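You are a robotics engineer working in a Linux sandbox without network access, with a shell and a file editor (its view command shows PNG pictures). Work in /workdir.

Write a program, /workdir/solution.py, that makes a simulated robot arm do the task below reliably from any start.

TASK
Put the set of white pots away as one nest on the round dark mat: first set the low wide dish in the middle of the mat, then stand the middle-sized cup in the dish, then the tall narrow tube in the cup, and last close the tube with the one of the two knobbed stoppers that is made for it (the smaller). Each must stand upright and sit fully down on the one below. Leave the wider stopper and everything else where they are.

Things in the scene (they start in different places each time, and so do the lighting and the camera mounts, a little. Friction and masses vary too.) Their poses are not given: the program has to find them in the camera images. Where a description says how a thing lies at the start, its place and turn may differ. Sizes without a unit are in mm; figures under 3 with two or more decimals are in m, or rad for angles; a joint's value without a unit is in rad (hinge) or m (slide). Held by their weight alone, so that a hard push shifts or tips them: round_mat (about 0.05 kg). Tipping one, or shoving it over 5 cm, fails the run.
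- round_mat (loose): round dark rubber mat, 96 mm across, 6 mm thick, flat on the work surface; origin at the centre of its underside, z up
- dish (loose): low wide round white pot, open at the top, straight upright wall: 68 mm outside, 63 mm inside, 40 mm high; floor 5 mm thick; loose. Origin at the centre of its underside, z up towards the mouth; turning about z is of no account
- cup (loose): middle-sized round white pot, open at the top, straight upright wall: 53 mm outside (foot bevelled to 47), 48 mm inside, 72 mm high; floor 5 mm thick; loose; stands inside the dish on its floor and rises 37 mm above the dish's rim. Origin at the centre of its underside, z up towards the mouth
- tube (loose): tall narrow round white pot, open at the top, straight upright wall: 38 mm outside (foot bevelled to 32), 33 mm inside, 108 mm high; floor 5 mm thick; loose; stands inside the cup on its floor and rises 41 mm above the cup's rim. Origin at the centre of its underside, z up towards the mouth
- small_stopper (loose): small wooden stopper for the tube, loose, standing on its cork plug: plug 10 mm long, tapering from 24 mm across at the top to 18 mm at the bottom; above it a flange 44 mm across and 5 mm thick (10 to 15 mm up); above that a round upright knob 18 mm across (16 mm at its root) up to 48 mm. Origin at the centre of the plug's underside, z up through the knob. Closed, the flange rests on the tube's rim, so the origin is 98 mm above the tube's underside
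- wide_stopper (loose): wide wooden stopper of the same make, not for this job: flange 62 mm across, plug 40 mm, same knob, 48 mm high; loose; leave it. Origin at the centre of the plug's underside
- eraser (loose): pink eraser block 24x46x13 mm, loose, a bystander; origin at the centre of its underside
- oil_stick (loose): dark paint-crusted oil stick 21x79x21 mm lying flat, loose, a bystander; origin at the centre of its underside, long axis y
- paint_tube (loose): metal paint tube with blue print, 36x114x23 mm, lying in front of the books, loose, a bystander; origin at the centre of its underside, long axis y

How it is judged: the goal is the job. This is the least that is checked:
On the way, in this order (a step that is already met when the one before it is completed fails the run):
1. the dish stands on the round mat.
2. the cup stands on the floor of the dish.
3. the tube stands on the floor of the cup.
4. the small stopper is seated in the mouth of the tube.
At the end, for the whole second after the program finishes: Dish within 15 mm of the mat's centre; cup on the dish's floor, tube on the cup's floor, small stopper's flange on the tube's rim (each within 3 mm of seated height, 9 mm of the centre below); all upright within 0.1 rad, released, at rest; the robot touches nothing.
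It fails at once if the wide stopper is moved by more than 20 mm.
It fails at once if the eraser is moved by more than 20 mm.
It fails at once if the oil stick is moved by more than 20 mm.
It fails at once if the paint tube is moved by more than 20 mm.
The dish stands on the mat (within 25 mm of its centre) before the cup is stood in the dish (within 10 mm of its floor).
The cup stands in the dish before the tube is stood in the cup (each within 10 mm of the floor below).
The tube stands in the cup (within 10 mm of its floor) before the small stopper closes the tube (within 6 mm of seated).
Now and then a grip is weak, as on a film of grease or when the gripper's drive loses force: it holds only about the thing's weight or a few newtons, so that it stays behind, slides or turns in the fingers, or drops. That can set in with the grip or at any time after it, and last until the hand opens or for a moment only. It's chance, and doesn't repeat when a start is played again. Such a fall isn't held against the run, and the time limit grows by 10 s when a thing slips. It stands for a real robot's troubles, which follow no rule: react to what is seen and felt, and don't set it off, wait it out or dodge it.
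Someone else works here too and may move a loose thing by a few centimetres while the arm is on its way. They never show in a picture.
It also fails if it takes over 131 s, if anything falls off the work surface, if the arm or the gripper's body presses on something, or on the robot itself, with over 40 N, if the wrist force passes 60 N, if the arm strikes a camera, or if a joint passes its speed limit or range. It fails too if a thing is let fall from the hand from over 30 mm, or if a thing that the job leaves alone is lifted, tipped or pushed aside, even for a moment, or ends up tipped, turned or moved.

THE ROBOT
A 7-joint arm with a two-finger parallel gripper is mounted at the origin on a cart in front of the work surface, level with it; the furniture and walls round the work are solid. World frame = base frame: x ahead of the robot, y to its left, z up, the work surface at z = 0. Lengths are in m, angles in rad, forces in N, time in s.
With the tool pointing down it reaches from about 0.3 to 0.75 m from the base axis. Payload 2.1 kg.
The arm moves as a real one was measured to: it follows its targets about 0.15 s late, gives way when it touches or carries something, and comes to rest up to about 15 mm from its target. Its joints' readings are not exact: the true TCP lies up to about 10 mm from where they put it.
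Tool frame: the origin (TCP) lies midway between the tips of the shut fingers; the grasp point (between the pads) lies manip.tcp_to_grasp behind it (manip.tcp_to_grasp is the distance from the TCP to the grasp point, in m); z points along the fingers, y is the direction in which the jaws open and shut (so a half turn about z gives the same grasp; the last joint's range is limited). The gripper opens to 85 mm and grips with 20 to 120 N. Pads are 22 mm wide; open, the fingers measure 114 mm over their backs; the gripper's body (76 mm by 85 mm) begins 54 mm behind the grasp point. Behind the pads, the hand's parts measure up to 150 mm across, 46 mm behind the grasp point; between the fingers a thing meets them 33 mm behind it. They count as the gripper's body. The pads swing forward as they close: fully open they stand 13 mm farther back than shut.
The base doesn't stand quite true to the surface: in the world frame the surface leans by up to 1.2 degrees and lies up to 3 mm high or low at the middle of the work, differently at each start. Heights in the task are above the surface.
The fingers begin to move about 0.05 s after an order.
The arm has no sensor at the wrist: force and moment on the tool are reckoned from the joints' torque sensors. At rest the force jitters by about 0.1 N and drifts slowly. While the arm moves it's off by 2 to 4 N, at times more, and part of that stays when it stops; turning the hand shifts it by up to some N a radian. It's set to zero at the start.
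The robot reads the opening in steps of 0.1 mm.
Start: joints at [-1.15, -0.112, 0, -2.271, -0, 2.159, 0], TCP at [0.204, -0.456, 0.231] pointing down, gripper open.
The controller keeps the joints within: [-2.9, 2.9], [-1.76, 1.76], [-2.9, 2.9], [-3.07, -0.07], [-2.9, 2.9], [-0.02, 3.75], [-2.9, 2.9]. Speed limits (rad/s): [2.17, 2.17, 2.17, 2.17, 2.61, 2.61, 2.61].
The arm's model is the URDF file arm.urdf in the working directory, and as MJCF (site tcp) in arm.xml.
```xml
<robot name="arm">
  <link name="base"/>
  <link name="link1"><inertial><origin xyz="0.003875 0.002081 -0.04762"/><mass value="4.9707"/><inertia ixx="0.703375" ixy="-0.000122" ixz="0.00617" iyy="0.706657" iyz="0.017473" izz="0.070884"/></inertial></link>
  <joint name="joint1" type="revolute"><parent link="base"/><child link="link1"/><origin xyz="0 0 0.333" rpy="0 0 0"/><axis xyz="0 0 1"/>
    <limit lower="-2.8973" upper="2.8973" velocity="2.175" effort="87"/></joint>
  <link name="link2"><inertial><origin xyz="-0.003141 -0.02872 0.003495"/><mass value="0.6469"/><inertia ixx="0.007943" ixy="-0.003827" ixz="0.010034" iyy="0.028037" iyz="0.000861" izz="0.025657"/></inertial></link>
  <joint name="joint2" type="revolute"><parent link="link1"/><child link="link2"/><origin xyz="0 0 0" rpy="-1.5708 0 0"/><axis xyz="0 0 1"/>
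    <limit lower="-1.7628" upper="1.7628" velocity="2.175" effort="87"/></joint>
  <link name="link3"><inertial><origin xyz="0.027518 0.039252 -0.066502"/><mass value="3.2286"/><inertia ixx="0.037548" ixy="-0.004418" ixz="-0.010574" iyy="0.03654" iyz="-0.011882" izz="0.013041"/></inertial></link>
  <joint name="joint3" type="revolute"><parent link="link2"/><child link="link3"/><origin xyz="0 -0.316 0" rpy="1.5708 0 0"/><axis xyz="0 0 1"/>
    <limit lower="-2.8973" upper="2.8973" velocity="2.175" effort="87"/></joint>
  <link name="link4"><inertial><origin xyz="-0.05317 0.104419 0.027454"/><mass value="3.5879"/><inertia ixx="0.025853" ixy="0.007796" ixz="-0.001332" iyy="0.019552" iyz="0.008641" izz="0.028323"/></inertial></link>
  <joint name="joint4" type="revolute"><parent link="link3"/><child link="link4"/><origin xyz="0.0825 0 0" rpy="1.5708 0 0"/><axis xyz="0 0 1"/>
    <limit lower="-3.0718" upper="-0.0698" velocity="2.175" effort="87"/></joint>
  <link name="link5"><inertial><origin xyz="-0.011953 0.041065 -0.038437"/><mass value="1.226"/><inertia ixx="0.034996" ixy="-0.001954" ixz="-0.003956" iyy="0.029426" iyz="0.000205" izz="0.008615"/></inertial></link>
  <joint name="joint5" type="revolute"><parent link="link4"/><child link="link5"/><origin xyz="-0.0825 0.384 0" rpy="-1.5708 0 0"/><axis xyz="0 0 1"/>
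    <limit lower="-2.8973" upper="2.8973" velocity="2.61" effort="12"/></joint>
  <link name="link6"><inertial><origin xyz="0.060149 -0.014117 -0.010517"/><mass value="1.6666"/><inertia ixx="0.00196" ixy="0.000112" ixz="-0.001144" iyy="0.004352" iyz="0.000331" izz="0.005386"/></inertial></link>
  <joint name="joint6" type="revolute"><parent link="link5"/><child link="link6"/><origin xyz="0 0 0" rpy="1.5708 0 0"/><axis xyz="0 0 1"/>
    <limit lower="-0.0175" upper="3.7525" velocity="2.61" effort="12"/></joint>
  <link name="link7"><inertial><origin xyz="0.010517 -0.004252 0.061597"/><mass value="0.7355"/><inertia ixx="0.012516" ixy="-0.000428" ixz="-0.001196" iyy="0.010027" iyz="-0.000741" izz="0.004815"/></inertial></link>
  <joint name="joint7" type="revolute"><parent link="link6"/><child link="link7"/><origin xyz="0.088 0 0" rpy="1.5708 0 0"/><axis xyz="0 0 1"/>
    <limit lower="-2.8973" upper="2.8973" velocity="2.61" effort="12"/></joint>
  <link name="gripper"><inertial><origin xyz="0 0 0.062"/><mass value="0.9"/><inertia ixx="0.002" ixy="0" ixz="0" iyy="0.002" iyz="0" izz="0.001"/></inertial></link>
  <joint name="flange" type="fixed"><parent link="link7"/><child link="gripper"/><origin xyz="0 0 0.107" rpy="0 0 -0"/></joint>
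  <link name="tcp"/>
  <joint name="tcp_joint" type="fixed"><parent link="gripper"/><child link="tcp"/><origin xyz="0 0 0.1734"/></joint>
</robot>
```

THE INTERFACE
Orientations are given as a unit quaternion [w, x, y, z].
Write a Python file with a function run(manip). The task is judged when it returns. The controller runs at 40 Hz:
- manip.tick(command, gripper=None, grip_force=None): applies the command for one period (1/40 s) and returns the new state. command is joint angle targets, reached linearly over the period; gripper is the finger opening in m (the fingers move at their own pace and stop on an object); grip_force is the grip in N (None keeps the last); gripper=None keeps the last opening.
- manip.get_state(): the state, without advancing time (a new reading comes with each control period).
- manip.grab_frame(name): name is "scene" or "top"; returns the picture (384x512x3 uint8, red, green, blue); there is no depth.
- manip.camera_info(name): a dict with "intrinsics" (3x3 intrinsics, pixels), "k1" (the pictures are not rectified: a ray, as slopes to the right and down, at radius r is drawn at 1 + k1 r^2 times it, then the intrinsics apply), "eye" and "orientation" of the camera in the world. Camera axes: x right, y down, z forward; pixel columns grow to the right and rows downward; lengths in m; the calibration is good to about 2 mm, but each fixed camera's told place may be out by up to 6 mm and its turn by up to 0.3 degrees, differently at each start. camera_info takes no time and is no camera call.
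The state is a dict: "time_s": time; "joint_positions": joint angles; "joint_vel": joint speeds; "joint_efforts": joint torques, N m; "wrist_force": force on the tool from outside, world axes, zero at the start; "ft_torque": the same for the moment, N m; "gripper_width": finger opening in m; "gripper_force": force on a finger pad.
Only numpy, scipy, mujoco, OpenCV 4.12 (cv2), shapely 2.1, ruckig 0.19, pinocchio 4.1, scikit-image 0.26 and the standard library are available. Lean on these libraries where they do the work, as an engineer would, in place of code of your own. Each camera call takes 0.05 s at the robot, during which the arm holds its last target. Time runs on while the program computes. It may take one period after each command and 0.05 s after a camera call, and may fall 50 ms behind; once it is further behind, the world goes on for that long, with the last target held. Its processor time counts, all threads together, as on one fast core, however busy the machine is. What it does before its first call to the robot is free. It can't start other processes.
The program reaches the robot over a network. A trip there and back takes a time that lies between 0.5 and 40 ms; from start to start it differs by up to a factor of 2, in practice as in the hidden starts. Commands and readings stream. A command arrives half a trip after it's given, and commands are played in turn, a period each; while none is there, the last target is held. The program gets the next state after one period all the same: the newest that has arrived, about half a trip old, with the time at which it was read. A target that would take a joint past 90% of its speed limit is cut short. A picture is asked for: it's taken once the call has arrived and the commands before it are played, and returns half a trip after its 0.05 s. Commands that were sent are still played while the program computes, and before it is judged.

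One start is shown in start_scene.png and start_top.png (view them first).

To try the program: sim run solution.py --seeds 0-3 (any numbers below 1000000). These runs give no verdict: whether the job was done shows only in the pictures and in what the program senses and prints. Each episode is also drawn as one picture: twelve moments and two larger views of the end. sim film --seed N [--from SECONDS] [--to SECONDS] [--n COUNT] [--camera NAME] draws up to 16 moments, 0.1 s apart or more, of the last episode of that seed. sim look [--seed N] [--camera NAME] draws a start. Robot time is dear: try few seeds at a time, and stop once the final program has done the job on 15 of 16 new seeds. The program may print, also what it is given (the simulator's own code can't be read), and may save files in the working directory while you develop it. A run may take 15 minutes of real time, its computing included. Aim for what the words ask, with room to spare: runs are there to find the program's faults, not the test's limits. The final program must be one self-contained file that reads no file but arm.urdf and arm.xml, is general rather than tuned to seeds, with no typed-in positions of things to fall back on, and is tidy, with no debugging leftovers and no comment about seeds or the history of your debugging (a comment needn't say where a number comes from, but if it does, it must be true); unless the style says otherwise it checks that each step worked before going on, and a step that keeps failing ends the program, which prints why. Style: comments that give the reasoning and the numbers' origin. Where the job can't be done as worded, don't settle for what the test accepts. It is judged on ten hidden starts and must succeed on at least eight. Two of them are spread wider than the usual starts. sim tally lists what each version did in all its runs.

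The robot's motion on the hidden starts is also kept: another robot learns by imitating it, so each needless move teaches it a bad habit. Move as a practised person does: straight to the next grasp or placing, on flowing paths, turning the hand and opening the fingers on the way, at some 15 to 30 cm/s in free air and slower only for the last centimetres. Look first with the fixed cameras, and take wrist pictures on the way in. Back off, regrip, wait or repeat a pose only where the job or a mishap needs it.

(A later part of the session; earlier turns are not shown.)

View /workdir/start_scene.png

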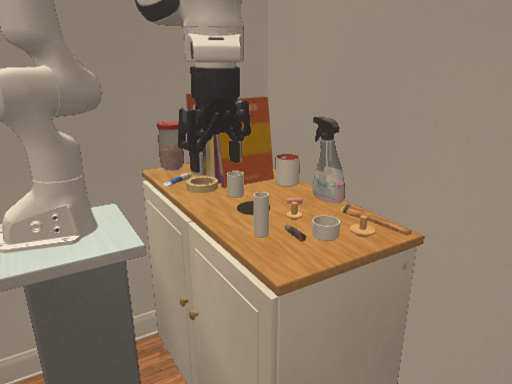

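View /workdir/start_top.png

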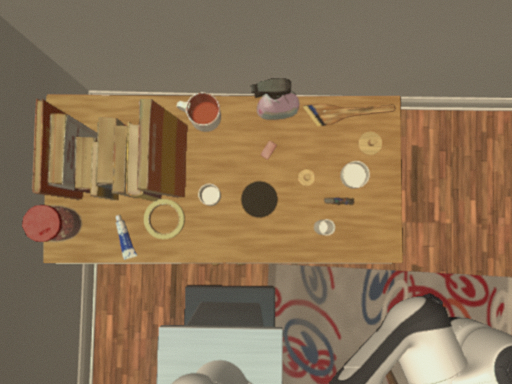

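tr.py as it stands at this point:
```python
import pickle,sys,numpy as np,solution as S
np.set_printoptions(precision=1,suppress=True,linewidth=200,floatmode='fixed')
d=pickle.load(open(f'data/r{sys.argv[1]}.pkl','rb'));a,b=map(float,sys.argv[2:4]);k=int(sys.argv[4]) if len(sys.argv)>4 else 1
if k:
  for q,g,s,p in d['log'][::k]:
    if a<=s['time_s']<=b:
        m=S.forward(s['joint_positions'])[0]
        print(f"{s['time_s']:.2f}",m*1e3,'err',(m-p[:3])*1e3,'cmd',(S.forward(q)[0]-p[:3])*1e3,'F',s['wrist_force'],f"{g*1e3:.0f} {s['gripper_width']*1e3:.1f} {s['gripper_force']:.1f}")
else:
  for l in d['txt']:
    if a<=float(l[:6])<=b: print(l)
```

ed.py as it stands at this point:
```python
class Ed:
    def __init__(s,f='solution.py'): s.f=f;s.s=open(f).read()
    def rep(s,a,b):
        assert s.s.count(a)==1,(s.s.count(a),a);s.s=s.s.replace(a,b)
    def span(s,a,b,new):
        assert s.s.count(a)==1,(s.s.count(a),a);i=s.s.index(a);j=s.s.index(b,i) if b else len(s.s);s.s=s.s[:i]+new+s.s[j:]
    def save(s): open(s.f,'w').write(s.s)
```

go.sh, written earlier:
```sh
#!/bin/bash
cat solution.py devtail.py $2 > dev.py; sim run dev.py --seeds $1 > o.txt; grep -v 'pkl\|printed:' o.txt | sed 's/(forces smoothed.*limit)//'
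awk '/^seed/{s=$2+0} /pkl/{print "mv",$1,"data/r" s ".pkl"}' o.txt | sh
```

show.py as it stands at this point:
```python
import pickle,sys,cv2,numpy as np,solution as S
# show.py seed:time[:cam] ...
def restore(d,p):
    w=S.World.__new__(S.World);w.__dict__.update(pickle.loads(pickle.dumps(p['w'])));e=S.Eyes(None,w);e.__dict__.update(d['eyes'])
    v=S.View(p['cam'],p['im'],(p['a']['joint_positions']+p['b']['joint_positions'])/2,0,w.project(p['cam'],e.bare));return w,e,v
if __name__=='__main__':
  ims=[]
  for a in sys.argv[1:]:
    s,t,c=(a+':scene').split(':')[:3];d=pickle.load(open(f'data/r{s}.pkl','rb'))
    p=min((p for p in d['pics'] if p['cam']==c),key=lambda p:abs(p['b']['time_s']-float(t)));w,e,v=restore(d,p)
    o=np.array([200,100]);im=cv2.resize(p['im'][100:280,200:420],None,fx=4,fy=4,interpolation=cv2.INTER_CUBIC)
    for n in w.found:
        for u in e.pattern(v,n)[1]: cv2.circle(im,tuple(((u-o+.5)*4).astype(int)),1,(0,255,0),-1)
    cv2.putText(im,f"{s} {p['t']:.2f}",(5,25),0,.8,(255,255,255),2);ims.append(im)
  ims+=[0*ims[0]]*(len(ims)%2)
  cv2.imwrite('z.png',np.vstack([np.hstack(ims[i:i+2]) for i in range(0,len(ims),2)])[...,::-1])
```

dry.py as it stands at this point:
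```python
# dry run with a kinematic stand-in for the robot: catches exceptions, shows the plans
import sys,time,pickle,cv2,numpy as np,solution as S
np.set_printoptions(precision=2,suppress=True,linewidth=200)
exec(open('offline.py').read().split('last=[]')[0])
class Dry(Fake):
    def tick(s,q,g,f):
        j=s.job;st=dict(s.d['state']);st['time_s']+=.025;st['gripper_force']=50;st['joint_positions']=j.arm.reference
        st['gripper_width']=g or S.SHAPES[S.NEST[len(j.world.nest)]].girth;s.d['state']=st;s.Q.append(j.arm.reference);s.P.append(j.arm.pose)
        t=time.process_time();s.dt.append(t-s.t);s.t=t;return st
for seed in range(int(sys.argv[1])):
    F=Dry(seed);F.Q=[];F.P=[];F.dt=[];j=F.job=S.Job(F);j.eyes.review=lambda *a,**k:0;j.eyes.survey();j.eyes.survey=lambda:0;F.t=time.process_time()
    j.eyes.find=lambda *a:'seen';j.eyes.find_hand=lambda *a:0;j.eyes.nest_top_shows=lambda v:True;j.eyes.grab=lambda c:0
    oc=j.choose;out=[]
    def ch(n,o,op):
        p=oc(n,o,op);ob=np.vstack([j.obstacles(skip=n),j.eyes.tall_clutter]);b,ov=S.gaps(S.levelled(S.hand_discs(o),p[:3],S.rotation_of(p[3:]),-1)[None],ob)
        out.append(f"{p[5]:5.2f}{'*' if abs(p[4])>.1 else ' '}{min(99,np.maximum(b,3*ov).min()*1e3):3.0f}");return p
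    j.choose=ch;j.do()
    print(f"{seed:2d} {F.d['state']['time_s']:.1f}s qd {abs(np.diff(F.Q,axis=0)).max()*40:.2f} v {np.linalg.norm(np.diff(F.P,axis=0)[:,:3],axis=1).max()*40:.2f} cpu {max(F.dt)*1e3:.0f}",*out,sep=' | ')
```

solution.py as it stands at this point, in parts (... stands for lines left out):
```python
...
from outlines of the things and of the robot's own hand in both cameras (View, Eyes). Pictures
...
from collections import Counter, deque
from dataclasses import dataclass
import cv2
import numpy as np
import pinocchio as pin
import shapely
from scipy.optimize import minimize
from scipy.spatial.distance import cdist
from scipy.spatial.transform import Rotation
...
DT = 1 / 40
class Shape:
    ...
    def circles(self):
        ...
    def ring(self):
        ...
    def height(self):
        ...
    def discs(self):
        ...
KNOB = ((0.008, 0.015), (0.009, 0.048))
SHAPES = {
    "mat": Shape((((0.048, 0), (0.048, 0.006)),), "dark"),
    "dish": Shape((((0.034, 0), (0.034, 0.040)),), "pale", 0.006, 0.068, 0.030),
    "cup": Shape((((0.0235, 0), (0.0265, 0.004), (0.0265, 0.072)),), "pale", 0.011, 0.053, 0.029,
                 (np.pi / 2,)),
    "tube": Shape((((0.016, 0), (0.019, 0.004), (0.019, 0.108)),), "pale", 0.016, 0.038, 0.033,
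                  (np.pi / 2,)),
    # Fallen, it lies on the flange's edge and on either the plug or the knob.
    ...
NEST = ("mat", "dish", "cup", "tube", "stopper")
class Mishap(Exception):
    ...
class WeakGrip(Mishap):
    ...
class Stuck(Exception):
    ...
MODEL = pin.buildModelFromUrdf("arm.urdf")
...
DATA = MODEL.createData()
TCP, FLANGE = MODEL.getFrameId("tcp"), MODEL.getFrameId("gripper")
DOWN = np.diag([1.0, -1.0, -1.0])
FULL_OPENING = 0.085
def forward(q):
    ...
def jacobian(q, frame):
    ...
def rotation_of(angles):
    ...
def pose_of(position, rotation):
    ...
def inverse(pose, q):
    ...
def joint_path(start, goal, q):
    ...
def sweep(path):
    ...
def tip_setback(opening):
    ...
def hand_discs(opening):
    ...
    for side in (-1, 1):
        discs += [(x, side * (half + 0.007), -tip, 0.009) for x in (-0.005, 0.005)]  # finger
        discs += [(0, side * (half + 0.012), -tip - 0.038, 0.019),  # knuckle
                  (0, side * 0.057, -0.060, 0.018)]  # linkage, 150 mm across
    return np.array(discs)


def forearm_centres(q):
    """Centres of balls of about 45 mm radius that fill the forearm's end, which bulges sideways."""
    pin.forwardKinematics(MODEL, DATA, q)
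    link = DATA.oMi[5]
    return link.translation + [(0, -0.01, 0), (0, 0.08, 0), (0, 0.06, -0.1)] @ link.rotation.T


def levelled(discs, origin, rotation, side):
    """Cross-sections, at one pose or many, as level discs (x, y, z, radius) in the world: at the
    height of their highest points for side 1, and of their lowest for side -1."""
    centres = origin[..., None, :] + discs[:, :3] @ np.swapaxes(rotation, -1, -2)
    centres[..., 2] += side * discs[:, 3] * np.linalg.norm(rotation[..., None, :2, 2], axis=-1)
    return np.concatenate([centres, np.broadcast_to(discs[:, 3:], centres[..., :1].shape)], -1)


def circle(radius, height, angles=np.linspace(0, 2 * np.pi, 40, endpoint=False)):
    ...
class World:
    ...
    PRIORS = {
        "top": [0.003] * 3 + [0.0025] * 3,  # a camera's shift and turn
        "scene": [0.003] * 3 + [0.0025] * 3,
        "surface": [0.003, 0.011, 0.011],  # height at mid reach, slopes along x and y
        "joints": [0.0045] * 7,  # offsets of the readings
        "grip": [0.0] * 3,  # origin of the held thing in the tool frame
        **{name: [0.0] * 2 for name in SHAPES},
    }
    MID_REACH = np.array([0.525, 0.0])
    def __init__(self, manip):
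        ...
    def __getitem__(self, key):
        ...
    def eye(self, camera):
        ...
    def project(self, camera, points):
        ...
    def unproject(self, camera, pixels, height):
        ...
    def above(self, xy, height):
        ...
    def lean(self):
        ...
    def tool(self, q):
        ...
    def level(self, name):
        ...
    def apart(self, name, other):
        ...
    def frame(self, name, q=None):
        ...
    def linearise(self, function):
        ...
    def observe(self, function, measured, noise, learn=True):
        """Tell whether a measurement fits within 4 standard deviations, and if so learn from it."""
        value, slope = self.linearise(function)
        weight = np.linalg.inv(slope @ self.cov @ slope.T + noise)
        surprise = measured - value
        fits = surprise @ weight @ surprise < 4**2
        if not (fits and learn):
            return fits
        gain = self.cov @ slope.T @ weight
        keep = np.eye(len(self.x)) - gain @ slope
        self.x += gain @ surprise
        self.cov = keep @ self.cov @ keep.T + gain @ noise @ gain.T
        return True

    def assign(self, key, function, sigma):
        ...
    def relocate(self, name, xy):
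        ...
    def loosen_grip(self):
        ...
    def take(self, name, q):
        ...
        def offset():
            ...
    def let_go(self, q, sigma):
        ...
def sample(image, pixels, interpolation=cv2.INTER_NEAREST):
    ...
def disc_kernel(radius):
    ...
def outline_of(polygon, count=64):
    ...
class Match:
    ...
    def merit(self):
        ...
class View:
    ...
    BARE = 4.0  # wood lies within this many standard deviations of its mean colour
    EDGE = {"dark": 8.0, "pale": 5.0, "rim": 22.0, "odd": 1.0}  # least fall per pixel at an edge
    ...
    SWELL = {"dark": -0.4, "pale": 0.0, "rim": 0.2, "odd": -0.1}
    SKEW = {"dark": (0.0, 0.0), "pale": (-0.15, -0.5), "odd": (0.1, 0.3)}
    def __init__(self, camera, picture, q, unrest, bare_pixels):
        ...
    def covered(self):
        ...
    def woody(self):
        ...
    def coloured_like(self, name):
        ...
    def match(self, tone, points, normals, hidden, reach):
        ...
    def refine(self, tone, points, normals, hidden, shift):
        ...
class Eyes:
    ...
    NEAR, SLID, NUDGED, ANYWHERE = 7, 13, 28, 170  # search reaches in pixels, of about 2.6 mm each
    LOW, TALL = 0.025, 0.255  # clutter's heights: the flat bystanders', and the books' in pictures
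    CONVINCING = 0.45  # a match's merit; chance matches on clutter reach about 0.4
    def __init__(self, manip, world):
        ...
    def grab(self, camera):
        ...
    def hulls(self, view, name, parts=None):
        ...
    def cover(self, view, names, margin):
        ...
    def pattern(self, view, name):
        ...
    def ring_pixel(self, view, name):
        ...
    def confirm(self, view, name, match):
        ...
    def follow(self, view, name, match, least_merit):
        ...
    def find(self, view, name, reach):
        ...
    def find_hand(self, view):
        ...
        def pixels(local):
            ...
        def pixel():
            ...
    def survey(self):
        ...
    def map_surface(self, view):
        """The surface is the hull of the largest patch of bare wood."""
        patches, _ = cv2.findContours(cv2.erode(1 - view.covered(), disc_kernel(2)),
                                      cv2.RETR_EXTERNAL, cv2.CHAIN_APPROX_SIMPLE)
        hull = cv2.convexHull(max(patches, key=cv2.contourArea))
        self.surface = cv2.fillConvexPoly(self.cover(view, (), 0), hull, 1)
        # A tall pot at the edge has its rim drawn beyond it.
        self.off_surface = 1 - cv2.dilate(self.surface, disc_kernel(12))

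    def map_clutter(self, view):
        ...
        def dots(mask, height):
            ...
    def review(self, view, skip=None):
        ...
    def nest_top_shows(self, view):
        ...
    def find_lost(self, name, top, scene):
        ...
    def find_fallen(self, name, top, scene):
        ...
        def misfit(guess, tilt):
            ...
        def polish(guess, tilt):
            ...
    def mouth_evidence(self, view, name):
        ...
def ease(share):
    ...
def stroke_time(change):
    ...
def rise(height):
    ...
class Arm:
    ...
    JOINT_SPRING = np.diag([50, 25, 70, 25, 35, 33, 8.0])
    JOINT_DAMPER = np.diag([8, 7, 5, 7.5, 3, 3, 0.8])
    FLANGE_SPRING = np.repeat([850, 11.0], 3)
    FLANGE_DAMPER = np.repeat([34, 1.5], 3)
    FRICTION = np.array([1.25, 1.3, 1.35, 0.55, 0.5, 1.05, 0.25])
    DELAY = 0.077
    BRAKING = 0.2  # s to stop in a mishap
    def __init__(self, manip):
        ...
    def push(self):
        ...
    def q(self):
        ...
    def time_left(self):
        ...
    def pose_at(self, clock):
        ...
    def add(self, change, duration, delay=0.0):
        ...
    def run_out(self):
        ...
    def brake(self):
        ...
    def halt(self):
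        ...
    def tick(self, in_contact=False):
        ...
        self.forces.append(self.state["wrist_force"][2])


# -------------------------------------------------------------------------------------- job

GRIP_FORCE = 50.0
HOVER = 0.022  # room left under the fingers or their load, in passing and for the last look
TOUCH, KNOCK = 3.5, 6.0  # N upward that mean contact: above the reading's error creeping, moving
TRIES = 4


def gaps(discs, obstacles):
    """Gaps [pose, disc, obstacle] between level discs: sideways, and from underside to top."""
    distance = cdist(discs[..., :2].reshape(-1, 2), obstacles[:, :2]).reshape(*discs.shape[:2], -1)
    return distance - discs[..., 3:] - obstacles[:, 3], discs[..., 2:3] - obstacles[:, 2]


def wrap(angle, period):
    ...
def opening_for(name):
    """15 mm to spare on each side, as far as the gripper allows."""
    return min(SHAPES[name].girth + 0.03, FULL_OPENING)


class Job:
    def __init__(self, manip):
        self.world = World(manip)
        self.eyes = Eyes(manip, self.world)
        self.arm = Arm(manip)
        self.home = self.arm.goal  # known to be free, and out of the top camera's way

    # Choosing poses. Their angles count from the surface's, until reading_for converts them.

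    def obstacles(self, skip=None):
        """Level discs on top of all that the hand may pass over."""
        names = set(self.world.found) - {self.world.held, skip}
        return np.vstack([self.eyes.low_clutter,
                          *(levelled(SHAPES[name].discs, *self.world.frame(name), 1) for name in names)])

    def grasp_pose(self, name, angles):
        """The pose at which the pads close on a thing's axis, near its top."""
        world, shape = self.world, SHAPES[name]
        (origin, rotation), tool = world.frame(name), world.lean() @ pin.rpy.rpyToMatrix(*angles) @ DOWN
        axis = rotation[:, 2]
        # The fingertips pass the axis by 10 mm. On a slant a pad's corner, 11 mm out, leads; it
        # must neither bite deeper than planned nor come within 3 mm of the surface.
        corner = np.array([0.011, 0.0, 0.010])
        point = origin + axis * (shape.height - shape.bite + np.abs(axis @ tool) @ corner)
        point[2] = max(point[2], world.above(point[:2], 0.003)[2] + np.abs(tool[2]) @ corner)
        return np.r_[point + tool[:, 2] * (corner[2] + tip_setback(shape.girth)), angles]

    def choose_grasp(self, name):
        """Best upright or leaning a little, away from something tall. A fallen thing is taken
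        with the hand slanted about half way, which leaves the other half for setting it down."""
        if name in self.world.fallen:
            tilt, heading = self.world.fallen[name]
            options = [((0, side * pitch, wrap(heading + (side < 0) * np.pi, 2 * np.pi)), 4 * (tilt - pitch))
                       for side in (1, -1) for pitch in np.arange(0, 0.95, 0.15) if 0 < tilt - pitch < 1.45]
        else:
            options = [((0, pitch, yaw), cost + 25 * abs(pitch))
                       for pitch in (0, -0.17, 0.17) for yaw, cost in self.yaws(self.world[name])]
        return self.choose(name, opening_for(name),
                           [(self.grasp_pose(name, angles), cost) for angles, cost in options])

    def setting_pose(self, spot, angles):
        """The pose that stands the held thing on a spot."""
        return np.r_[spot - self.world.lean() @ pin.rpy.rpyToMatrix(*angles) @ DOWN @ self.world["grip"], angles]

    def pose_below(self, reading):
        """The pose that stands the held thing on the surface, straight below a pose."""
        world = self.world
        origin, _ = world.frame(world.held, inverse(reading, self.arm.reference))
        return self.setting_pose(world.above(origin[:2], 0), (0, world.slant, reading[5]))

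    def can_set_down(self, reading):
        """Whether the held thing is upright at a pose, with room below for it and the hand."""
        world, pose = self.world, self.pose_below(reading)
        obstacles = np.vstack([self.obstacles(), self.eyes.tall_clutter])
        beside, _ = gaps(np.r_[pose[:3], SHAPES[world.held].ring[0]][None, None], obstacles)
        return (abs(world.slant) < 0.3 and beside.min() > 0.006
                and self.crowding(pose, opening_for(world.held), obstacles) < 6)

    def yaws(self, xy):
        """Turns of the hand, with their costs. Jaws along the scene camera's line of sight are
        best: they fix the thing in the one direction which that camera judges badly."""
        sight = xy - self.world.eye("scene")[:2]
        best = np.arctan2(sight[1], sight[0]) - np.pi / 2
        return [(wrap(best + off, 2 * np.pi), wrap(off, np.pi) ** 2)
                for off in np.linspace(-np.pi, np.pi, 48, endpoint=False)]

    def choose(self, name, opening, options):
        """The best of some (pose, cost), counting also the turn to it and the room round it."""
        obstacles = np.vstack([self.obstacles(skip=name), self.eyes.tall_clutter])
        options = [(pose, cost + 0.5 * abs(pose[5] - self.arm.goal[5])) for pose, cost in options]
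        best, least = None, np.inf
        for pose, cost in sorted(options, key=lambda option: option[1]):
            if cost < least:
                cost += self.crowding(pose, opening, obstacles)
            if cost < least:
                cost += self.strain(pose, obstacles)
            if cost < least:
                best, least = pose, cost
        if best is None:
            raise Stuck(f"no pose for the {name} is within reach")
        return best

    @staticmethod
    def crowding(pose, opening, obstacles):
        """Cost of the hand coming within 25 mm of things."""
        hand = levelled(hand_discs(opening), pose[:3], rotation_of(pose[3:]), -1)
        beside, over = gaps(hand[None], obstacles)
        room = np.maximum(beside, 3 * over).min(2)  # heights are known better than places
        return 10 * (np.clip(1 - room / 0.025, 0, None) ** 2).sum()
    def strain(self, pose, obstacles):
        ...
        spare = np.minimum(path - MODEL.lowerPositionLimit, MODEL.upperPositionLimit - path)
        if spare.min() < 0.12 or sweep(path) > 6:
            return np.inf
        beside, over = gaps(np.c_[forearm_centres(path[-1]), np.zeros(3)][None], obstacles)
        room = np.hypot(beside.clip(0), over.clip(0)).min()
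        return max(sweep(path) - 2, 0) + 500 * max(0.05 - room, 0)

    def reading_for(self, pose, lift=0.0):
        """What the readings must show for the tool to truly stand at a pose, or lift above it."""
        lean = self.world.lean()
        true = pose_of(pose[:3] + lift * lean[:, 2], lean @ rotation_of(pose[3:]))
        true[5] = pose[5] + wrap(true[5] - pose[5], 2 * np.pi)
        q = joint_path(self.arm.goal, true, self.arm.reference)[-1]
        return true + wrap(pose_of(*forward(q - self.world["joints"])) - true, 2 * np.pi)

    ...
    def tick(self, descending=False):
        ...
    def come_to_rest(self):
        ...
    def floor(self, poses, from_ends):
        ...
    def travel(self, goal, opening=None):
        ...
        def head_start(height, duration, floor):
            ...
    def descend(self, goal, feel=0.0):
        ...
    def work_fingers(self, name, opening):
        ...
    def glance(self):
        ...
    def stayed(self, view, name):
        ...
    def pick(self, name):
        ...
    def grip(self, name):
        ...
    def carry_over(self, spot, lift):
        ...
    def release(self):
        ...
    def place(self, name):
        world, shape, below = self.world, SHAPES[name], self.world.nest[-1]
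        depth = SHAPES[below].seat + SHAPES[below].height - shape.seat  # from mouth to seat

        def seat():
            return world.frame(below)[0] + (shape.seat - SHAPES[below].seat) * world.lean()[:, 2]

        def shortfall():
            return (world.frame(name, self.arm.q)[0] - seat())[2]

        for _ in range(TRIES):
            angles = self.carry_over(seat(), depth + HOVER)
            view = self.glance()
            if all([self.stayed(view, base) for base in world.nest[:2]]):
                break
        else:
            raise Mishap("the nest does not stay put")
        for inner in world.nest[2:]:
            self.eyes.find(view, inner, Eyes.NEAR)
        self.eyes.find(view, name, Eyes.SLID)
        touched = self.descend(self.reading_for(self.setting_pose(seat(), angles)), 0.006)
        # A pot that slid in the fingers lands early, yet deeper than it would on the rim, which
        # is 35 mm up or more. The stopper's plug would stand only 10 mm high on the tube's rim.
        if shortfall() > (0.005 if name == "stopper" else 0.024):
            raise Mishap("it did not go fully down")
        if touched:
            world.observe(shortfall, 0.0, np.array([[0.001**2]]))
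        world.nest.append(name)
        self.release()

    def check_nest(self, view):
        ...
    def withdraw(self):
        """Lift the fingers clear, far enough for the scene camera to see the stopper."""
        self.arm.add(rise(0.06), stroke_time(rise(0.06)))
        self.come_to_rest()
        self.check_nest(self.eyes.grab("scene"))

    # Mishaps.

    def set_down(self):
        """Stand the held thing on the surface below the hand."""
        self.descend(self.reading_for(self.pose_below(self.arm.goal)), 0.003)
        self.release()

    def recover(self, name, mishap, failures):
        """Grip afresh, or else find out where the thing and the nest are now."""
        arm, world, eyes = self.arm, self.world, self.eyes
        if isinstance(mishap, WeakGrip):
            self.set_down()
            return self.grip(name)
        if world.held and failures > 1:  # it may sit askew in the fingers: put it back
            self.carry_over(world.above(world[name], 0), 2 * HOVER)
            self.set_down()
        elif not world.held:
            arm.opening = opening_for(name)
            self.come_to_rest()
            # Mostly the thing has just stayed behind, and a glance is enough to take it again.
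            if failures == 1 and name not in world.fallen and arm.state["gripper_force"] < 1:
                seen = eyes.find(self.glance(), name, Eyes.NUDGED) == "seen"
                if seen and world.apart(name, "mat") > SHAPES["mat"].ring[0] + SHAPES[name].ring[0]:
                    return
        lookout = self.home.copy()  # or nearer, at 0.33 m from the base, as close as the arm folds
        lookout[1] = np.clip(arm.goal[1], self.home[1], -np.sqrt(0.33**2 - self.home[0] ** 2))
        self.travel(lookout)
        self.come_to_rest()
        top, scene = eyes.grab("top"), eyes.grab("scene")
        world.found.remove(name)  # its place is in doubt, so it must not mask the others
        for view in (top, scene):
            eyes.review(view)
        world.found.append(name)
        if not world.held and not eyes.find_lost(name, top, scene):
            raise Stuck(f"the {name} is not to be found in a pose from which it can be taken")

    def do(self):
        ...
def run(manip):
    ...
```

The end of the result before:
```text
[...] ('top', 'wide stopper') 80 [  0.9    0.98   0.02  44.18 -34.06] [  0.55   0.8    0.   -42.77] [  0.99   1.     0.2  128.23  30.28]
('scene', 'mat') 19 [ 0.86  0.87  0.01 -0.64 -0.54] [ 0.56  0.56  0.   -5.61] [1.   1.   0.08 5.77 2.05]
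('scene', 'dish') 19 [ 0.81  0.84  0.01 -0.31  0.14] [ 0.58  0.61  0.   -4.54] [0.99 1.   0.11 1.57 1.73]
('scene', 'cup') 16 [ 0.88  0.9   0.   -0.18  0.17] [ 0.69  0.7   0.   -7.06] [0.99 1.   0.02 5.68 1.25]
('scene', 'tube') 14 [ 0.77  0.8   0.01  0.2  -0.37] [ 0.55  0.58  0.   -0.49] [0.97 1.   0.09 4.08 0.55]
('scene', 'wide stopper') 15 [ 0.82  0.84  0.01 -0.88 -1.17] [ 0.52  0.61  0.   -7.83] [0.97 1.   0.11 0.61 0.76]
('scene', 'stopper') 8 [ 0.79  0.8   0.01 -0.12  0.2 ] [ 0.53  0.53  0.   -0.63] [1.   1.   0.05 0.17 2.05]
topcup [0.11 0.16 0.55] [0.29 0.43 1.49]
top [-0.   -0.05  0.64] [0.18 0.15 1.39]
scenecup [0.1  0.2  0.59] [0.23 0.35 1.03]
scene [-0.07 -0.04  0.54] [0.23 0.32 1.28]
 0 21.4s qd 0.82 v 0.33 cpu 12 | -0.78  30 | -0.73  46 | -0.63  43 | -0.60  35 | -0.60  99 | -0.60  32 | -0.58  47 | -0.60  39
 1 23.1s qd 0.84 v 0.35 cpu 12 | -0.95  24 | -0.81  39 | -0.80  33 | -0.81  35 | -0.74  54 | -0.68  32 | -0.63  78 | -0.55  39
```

```bash
cd /workdir; sed -i 's/surprise < 4\*\*2/surprise < 3.2**2/; s/fits within 4 standard deviations, and if so learn from it/fits, within 3.2 deviations, and if so learn from it/; s/< 0.2 \* red/< 0.26 * red/' solution.py
for n in tube cup stopper; do cat > inj_$n.py <<E
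_I={'n':0}
def _inject(s,g):
    j=s.job
    if _I['n']==0 and j.world.held=='$n' and np.linalg.norm(j.arm.pose[:2]-j.world['$n'])>.012: _I['n']=1
    if 0<_I['n']<10: _I['n']+=1;return SHAPES['$n'].girth+.012
    return g
E
done; ./go.sh 5 inj_tube.py; ./go.sh 9 inj_stopper.py
```

```text
seed 5: ran (32.83 s, 0.38 s of it while the program computed)
  peaks : {'wrist_N': 8.69, 'joint_speed': 0.34}
    The nest stands on the mat, closed with the small stopper.
      7.39 *let go dish grip [ 0.9 -0.1  2.9] off seat [-1.3  1.2 -0.1]
     13.16 *let go cup grip [-1.5 -0.1 39.6] off seat [ 0.1  0.2 -0.3]
     16.61 !MISHAP the grip was weak
     16.86 *let go tube grip [-0.4 -0.  74.5] off seat [100.  163.7  50.1]
     17.48 !MISHAP the fingers did not close on it squarely
     19.62 !MOVED tube [10. 21.]
     19.62 !lost True ['mat', 'dish', 'cup', 'tube', 'stopper']
     25.56 *let go tube grip [ 0.2 -0.1 74.4] off seat [-0.2 -0.  -0.1]
     30.51 *let go stopper grip [-0.3 -0.1 23.3] off seat [ 0.8 -1.1  0.1]
seed 5 drawn, picture: /workdir/pics/film_37_5.png
1 run
seed 9: stopped at 28.42 s: the arm or the gripper's body pressed on something with over 40 N (gripper body/arm wrist3 on books_1_c2) (28.42 s, 0.62 s of it while the program computed)
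  peaks : {'wrist_N': 43.04, 'joint_speed': 0.5}; upsets: ['dish was moved 22 mm at 2.3 s']
    Traceback (most recent call last):
      File "/workdir/dev.py", line 1277, in run
        try: _run(P)
             ~~~~^^^
      File "/workdir/dev.py", line 1230, in run
        Job(manip).do()
        ~~~~~~~~~~~~~^^
      File "/workdir/dev.py", line 1220, in do
        self.pick(name)
        ~~~~~~~~~^^^^^^
      File "/workdir/dev.py", line 1095, in pick
        self.travel(self.reading_for(pose, lift), opening_for(name))
        ~~~~~~~~~~~^^^^^^^^^^^^^^^^^^^^^^^^^^^^^^^^^^^^^^^^^^^^^^^^^
      File "/workdir/dev.py", line 1258, in f
        r=o(s,*a,**k)
      File "/workdir/dev.py", line 1040, in travel
        self.tick()
        ~~~~~~~~~^^
      File "/workdir/dev.py", line 977, in tick
        arm.tick()
        ~~~~~~~~^^
      File "/workdir/dev.py", line 832, in tick
        self.state = self.manip.tick(q + lead + 0.25 * self.error + self.trim, self.opening, GRIP_FORCE)
                     ~~~~~~~~~~~~~~~^^^^^^^^^^^^^^^^^^^^^^^^^^^^^^^^^^^^^^^^^^^^^^^^^^^^^^^^^^^^^^^^^^^^
      File "/workdir/dev.py", line 1244, in tick
        st=s.m.tick(q,g,f);s.log.append((q,g,st,s.job.arm.pose));return st
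    Over: ended
    
      2.91 !MOVED dish [-19.9 -11.3]
      6.71 *let go dish grip [-0.9 -0.   5.2] off seat [-0.2  0.4  0.1]
     12.74 *let go cup grip [-0.4 -0.  40. ] off seat [-0.5 -0.   0.4]
     17.83 *let go tube grip [-0.6  0.  74.1] off seat [-0.7  0.9 -0.3]
     21.88 !MISHAP the grip was weak
     22.26 *let go stopper grip [-1.1 -0.  23.3] off seat [-85.5 298.2 -54.3]
     22.26 !MISHAP it slipped from the fingers
     24.77 !MOVED stopper [-216.3    8.8]
     25.16 !MOVED stopper [0. 0.]
     25.16 !fallen True {'stopper': (np.float64(1.946067149650854), np.float64(0.7567817978596261))}
     25.16 !lost True ['mat', 'dish', 'cup', 'tube']
seed 9 drawn, picture: /workdir/pics/film_38_9.png
1 run
```

```bash
cd /workdir; python tr.py 9 21.8 29 0; python tr.py 5 16.5 19.7 0 | grep -v 'top\|scene'; sed -i 's/o=np.array(\[200,100\])/o=np.array([170,100])/; s/\[100:280,200:420\]/[100:290,170:410]/' show.py; python show.py 9:24.7:top 9:24.77; sim film --seed 9 --from 21.5 --to 28.4 --n 12
```

View /workdir/z.png

View /workdir/pics/film_38_9.png

```text
 21.88 !MISHAP the grip was weak
 21.88 descend [  0.2  -0.1 -67.5   0.1  -2.7  -5.2]
 22.26 *let go stopper grip [-1.1 -0.  23.3] off seat [-85.5 298.2 -54.3]
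 22.26 !MISHAP it slipped from the fingers
 22.26 travel [ 2.04e-01 -2.59e-01  2.31e-01  0.00e+00  1.00e-03 -1.15e+00]
 24.71     top HAND 0.56 0.0 [-1.  -0.3] tcp err [ 0.9  1.9 -1.5]
 24.71     top mat 7 seen 0.78 0.0 [-0.1  0.1] [ 600.  -313.2]
 24.71     top dish 7 seen 0.66 0.0 [-0.5  0.4] [ 601.1 -313.9]
 24.71     top wide stopper 7 seen 0.98 0.02 [ 0.3 -0.1] [ 390.  -160.3]
 24.71     scene HAND 1.0 0.0 [ 0.1 -0.3] tcp err [ 1.   1.8 -1.5]
 24.71     scene mat 7 seen 0.66 0.0 [ 0.2 -0. ] [ 600.  -313.3]
 24.71     scene dish 7 seen 0.7 0.02 [ 0.2 -0.6] [ 601.2 -314. ]
 24.71     scene cup 7 hidden 0.25 0.02 [1.7 7.5] [ 601.2 -314.7]
 24.71     scene tube 7 hidden 0.2 0.0 [ 0.3 -0.2] [ 600.5 -313.9]
 24.71     scene wide stopper 7 seen 1.0 0.0 [-0.  -0.1] [ 390.  -160.4]
 24.77     rejected
 24.77 !MOVED stopper [-216.3    8.8]
 24.77     top stopper 170 gone 0.44 0.05 [-4.5 82.6] [515.  -15.7]
 25.16 !MOVED stopper [0. 0.]
 25.16     top stopper 7 seen 0.84 0.16 [-0.1 -0.5] [539.5  20.4]
 25.16 !fallen True {'stopper': (np.float64(1.946067149650854), np.float64(0.7567817978596261))}
 25.16 !lost True ['mat', 'dish', 'cup', 'tube']
 25.16 travel [ 0.561  0.035  0.075 -0.009  0.907  0.747]
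 16.61 !MISHAP the grip was weak
 16.61 descend [  0.3  -0.  -61.5  -0.1  -1.   -3.7]
 16.86 touched True
 16.86 *let go tube grip [-0.4 -0.  74.5] off seat [100.  163.7  50.1]
 17.48 !MISHAP the fingers did not close on it squarely
 17.48 travel [ 2.04e-01 -2.59e-01  2.31e-01  0.00e+00  1.00e-03 -1.15e+00]
 19.62     rejected
 19.62 !MOVED tube [10. 21.]
 19.68 travel [ 0.511 -0.116  0.131  0.009  0.006 -0.805]
picture: /workdir/pics/part_0_9.png
```

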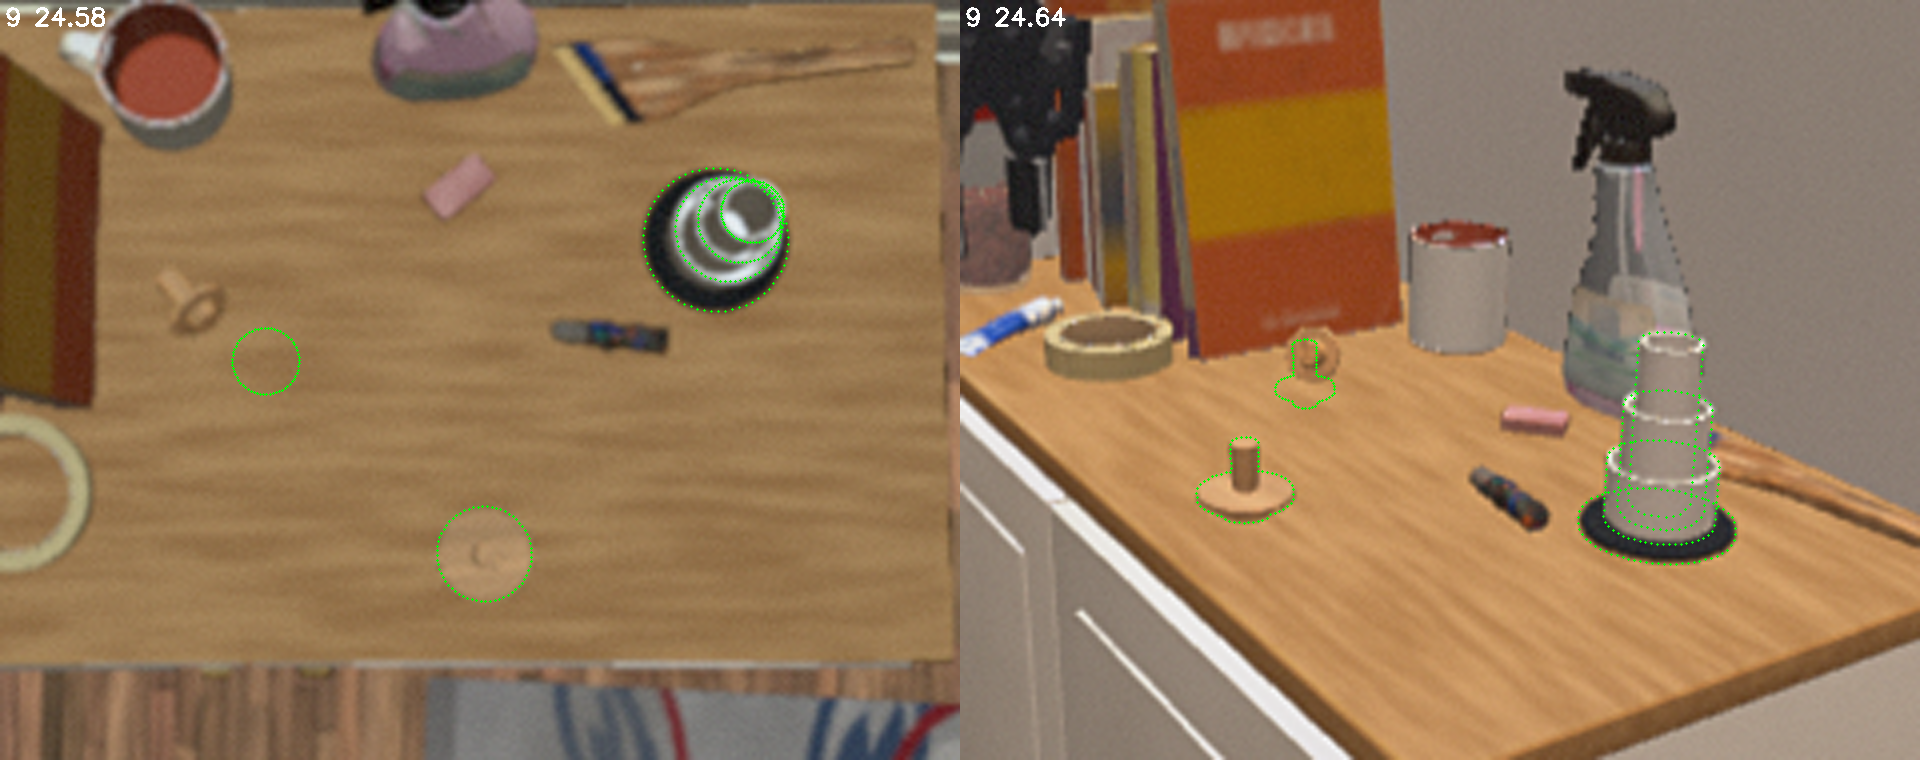

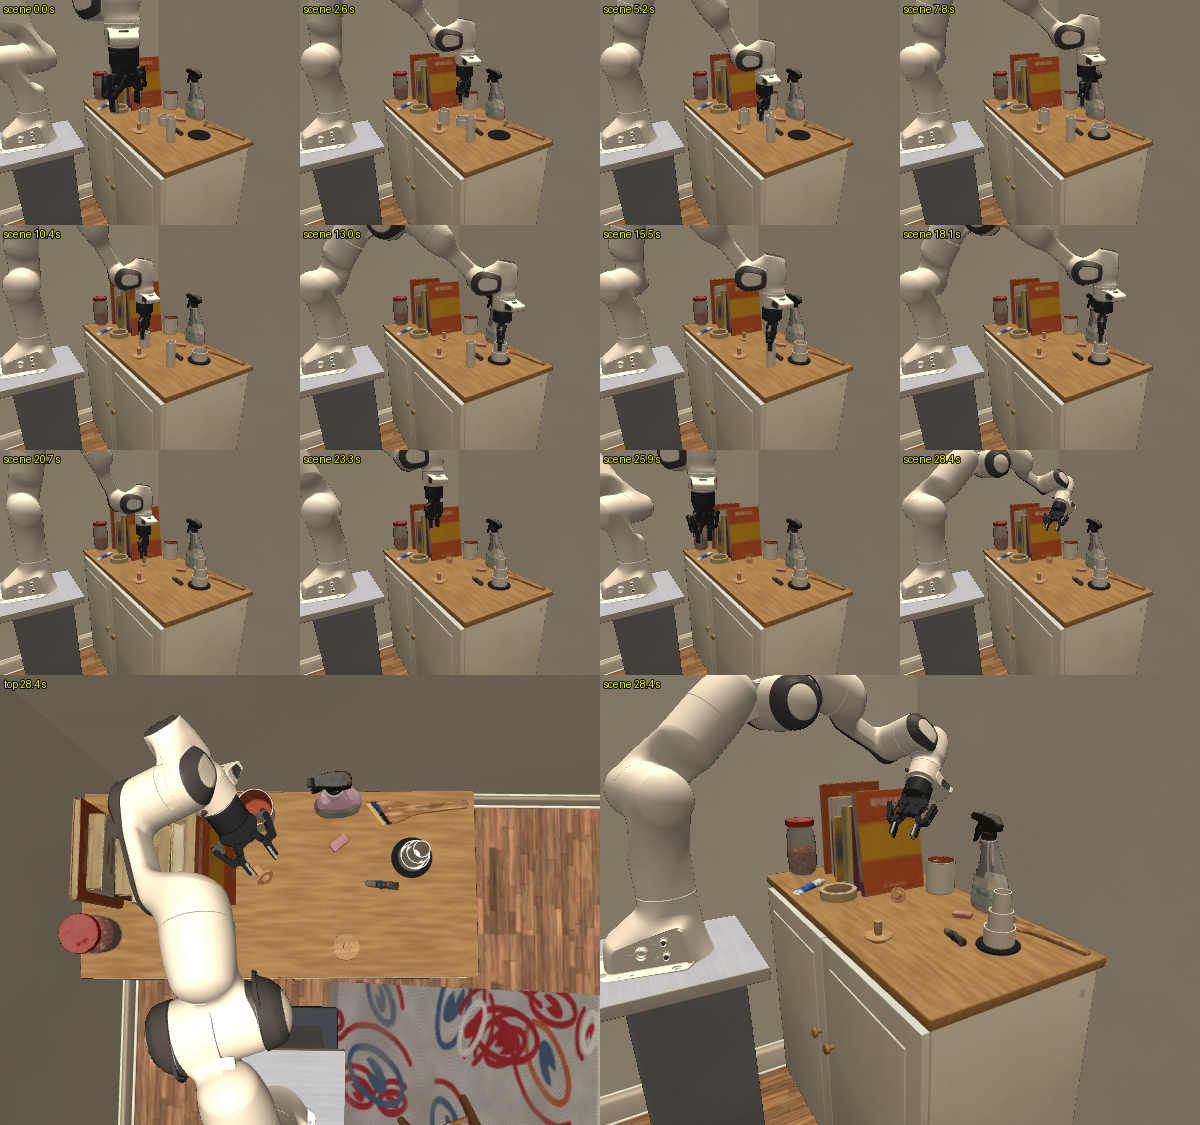

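```bash
cd /workdir; python tr.py 5 16.45 17.1 1; cp data/r9.pkl data/rf9.pkl; python - <<'E'
from ed import Ed
e=Ed()
e.rep('"""The surface is the hull of the largest patch of bare wood."""','"""The surface is the rectangle round the largest patch of bare wood."""')
e.span("        hull = cv2.convexHull(max(patches","        # A tall pot",'''        corners = cv2.boxPoints(cv2.minAreaRect(max(patches, key=cv2.contourArea)))
        self.surface = cv2.fillConvexPoly(self.cover(view, (), 0), np.int32(corners), 1)
''')
e.span("    @staticmethod\n    def crowding","    def reading_for",'''    def strain(self, pose, opening, obstacles):
        """Cost of the way to a pose: joints at their limits or whirling, the forearm touching."""
        start = self.arm.goal
        try:
            path = joint_path(start, pose, self.arm.reference)
        except Stuck:
            return np.inf
        spare = np.minimum(path - MODEL.lowerPositionLimit, MODEL.upperPositionLimit - path)
        if spare.min() < 0.12 or sweep(path) > 6 or path[:, 3].max() > -0.9:  # elbow near straight
            return np.inf
        if max(abs(start[4]), abs(pose[4])) > LEANING:  # the wrist reaches far out sideways
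            on_the_way = zip(np.linspace(start, pose, len(path))[1:], path[1:])
            if min(min(hand_room(step, opening, self.eyes.tall_clutter).min(), forearm_room(q, obstacles))
                   for step, q in on_the_way) < 0.01 or hand_room(pose, opening, obstacles).min() < 0.003:
                return np.inf
        return max(sweep(path) - 2, 0) + 500 * max(0.005 - forearm_room(path[-1], obstacles), 0)

''')
e.rep("self.strain(pose, obstacles)","self.strain(pose, opening, obstacles)")
e.rep("cost += self.crowding(","cost += crowding(");e.rep("and self.crowding(","and crowding(")
e.rep("abs(world.slant) < 0.3","abs(world.slant) < LEANING")
e.rep("TRIES = 4\n","LEANING = 0.25  # rad of pitch up to which the hand counts as upright\nTRIES = 5\n")
e.span("def forearm_centres","def levelled","")
e.rep("def wrap(",'''def hand_room(pose, opening, obstacles):
    """Room round each part of the hand. Room below counts threefold: heights are surer."""
    hand = levelled(hand_discs(opening), pose[:3], rotation_of(pose[3:]), -1)
    beside, over = gaps(hand, obstacles)
    return np.maximum(beside, 3 * over).min(1, initial=np.inf)


def crowding(pose, opening, obstacles):
    """Cost of the hand's parts coming within 25 mm of things: 10 for one that touches."""
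    return 10 * (np.clip(1 - hand_room(pose, opening, obstacles) / 0.025, 0, None) ** 2).sum()


def forearm_room(q, obstacles):
    """Room round the forearm's end, which bulges sideways: balls of about 45 mm radius."""
    pin.forwardKinematics(MODEL, DATA, q)
    link = DATA.oMi[5]
    balls = link.translation + [(0, -0.01, 0), (0, 0.08, 0), (0, 0.06, -0.1)] @ link.rotation.T
    beside, over = gaps(np.c_[balls, np.zeros(len(balls))], obstacles)
    return np.hypot(beside.clip(0), over.clip(0)).min(initial=balls[:, 2].min()) - 0.045


def wrap(''')
e.rep("Gaps [pose, disc, obstacle] between","Gaps [..., disc, obstacle] between");e.rep("reshape(*discs.shape[:2], -1)","reshape(*discs.shape[:-1], -1)");e.rep("ring[0]][None, None]","ring[0]]")
e.rep("TOUCH, KNOCK = 3.5, 6.0","TOUCH, KNOCK = 3.5, 8.0")
e.span('''        self.descend(self.reading_for(self.pose_below(self.arm.goal)), 0.003)''',"    def recover",'''        self.come_to_rest()
        for _ in range(TRIES):
            goal = self.reading_for(self.pose_below(self.arm.goal))
            self.descend(goal, 0.003)
            if self.arm.goal[2] - goal[2] < SLIDE:
                return self.release()
        raise Stuck(f"something is in the way of setting the {self.world.held} down")

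''')
e.rep("if name == \"stopper\" else 0.024","if name == \"stopper\" else SLIDE")
e.rep("LEANING = 0.25 ","SLIDE = 0.024  # how far a thing can slide down the pads and still be held\nLEANING = 0.25 ")
e.save()
E
cat > dry2.py <<'E'
# plan the righting of fallen things at random headings
import sys;src=open('dry.py').read().split('for seed in range(int')[0];exec(src)
from collections import Counter
C={};r=np.random.default_rng(1)
for seed in range(14,50):
  for name,tilt in [(n,t) for n in S.NEST for t in S.SHAPES[n].rests]:
    F=Dry(seed);F.Q=[];F.P=[];F.dt=[];j=F.job=S.Job(F);j.eyes.review=lambda *a,**k:0;j.eyes.survey();j.eyes.survey=lambda:0;F.t=time.process_time()
    j.eyes.find=lambda *a:'seen';j.eyes.find_hand=lambda *a:0;j.eyes.nest_top_shows=lambda v:True;j.eyes.grab=lambda c:0
    w=j.world;w.nest=list(S.NEST[:S.NEST.index(name)])
    for m in w.nest:w.x[w.index[m]]=w['mat']
    w.x[w.index[name]]=w[name]+.15*(np.array([.5,-.18])-w[name]);h=r.uniform(-3.14,3.14);w.fallen[name]=(tilt,h);w.x[w.index[name]]-=S.SHAPES[name].height/2*np.array([np.cos(h),np.sin(h)])
    try:j.do();o='ok'
    except S.Stuck as e:o=str(e)+(' (held)' if w.held else '')
    C.setdefault((name,round(tilt,1)),Counter())[o]+=1
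    if o=='ok' and (abs(np.diff(F.Q,axis=0)).max()*40>1.7):print(seed,name,'fast',abs(np.diff(F.Q,axis=0)).max(0)*40,max(F.dt))
for k in C:print(k,dict(C[k]))
E
OMP_NUM_THREADS=1 python dry2.py;OMP_NUM_THREADS=1 python dry.py 4
```

```text
16.46 [ 516.3 -110.6   76.0] err [ 0.8  0.9 -7.3] cmd [-12.9  -3.1  22.4] F [ 1.4 -1.0 -2.6] 0 35.6 58.0
16.48 [ 516.0 -110.5   76.7] err [ 0.9  1.7 -9.5] cmd [-14.3  -4.4  24.3] F [ 1.6 -2.0 -2.9] 0 35.6 58.0
16.51 [ 515.6 -110.4   78.0] err [  1.1   2.7 -11.8] cmd [-15.6  -5.6  25.9] F [ 1.8 -1.4 -3.6] 0 35.6 58.0
16.53 [ 515.2 -110.5   79.8] err [  1.4   3.8 -13.9] cmd [-16.9  -6.8  27.2] F [ 1.4 -0.9 -3.8] 0 35.6 58.0
16.56 [ 514.6 -110.9   82.3] err [  1.8   4.9 -15.8] cmd [-18.0  -8.0  28.2] F [ 2.0  0.5 -4.8] 50 35.6 58.0
16.58 [ 514.0 -111.6   85.5] err [  2.3   6.0 -17.3] cmd [-19.0  -9.3  28.8] F [ 1.1  2.0 -4.3] 50 35.6 58.0
16.61 [ 513.3 -112.7   89.4] err [  2.8   7.0 -18.4] cmd [-19.9 -10.5  29.1] F [ 1.7  0.8 -4.1] 50 36.2 22.8
16.63 [ 512.4 -114.3   93.9] err [  3.5   7.8 -19.2] cmd [-20.2 -11.4  27.8] F [-0.1  1.0 -1.6] 50 39.2 0.0
16.66 [ 511.5 -116.4   99.3] err [  4.2   8.5 -19.3] cmd [-15.1  -7.9  18.9] F [-0.7  0.8 -1.7] 50 42.8 0.0
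16.68 [ 510.4 -118.9  105.2] err [  4.7   8.5 -18.4] cmd [-11.9  -6.3  11.3] F [ 1.7 -0.2 -1.0] 50 46.5 0.0
16.71 [ 509.1 -121.8  111.5] err [  4.7   7.8 -16.3] cmd [-8.7 -4.5  3.7] F [ 1.0 -0.6 -1.7] 50 49.3 0.0
16.73 [ 507.4 -124.9  118.1] err [  4.1   6.4 -13.0] cmd [-5.8 -2.8 -3.2] F [ 0.2 -1.6  0.2] 50 49.8 0.0
16.76 [ 505.7 -128.1  124.4] err [ 3.2  4.5 -8.7] cmd [-3.5 -1.4 -8.4] F [-1.2 -5.0  3.6] 50 50.0 0.0
16.78 [ 504.1 -131.0  129.9] err [ 2.0  2.4 -4.0] cmd [  1.1  -1.5 -12.2] F [-0.4 -2.9  2.7] 0 50.0 0.0
16.81 [ 502.7 -133.4  134.3] err [0.8 0.4 0.8] cmd [  5.4  -3.0 -13.7] F [-2.5 -3.6  4.4] 0 50.0 0.0
16.83 [ 501.7 -135.1  137.2] err [-0.3 -1.3  4.9] cmd [  5.2  -4.5 -10.5] F [-2.5 -3.0  5.0] 0 49.5 0.0
16.86 [ 501.2 -136.1  138.7] err [-0.8 -2.3  7.8] cmd [  5.3  -4.6 -10.8] F [-2.2 -1.9  5.2] 0 46.5 0.0
16.88 [ 500.8 -136.4  138.6] err [-1.2 -2.6 -0.1] cmd [ 3.2 -4.6 -0.6] F [-0.3 -2.4  3.3] 54 42.9 0.0
17.04 [ 500.0 -135.3  129.7] err [-2.0 -1.4 -9.0] cmd [ 3.2 -4.6 -0.6] F [-1.1 -1.7 -0.3] 54 52.4 0.0
17.07 [ 500.4 -135.4  130.1] err [-1.6 -1.5 -8.6] cmd [ 3.2 -4.6 -0.6] F [-2.0 -1.8 -0.2] 0 53.8 0.0
15 cup fast [0.53 0.63 0.   0.81 1.78 0.78 1.83] 0.04639597299999987
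22 stopper fast [0.68 0.78 0.   0.9  2.77 0.88 2.22] 0.0168656390000006
('cup', 1.6) {'no pose for the cup is within reach (held)': 24, 'ok': 12}
('tube', 1.6) {'no pose for the tube is within reach (held)': 29, 'ok': 7}
('stopper', np.float64(0.7)) {'ok': 35, 'no pose for the stopper is within reach (held)': 1}
('stopper', np.float64(1.9)) {'no pose for the stopper is within reach': 19, 'ok': 13, 'no pose for the stopper is within reach (held)': 4}
 0 21.4s qd 0.82 v 0.33 cpu 11 | -0.78  30 | -0.73  46 | -0.63  43 | -0.60  35 | -0.60  99 | -0.60  32 | -0.58  47 | -0.60  39
 1 23.1s qd 0.84 v 0.35 cpu 12 | -0.95  24 | -0.81  39 | -0.80  33 | -0.81  35 | -0.74  54 | -0.68  32 | -0.63  78 | -0.55  39
 2 21.6s qd 1.04 v 0.36 cpu 12 | -0.66  23 | -0.61  44 | -0.54  51 | -0.48  35 | -0.53  30 | -0.48  32 | -0.58  35 | -0.61  39
 3 21.7s qd 1.36 v 0.35 cpu 26 | -0.76  45 | -1.50  24 | -0.93  50 | -0.85  35 | -0.52* 19 | -0.59* 30 | -0.57  79 | -0.59  39
```

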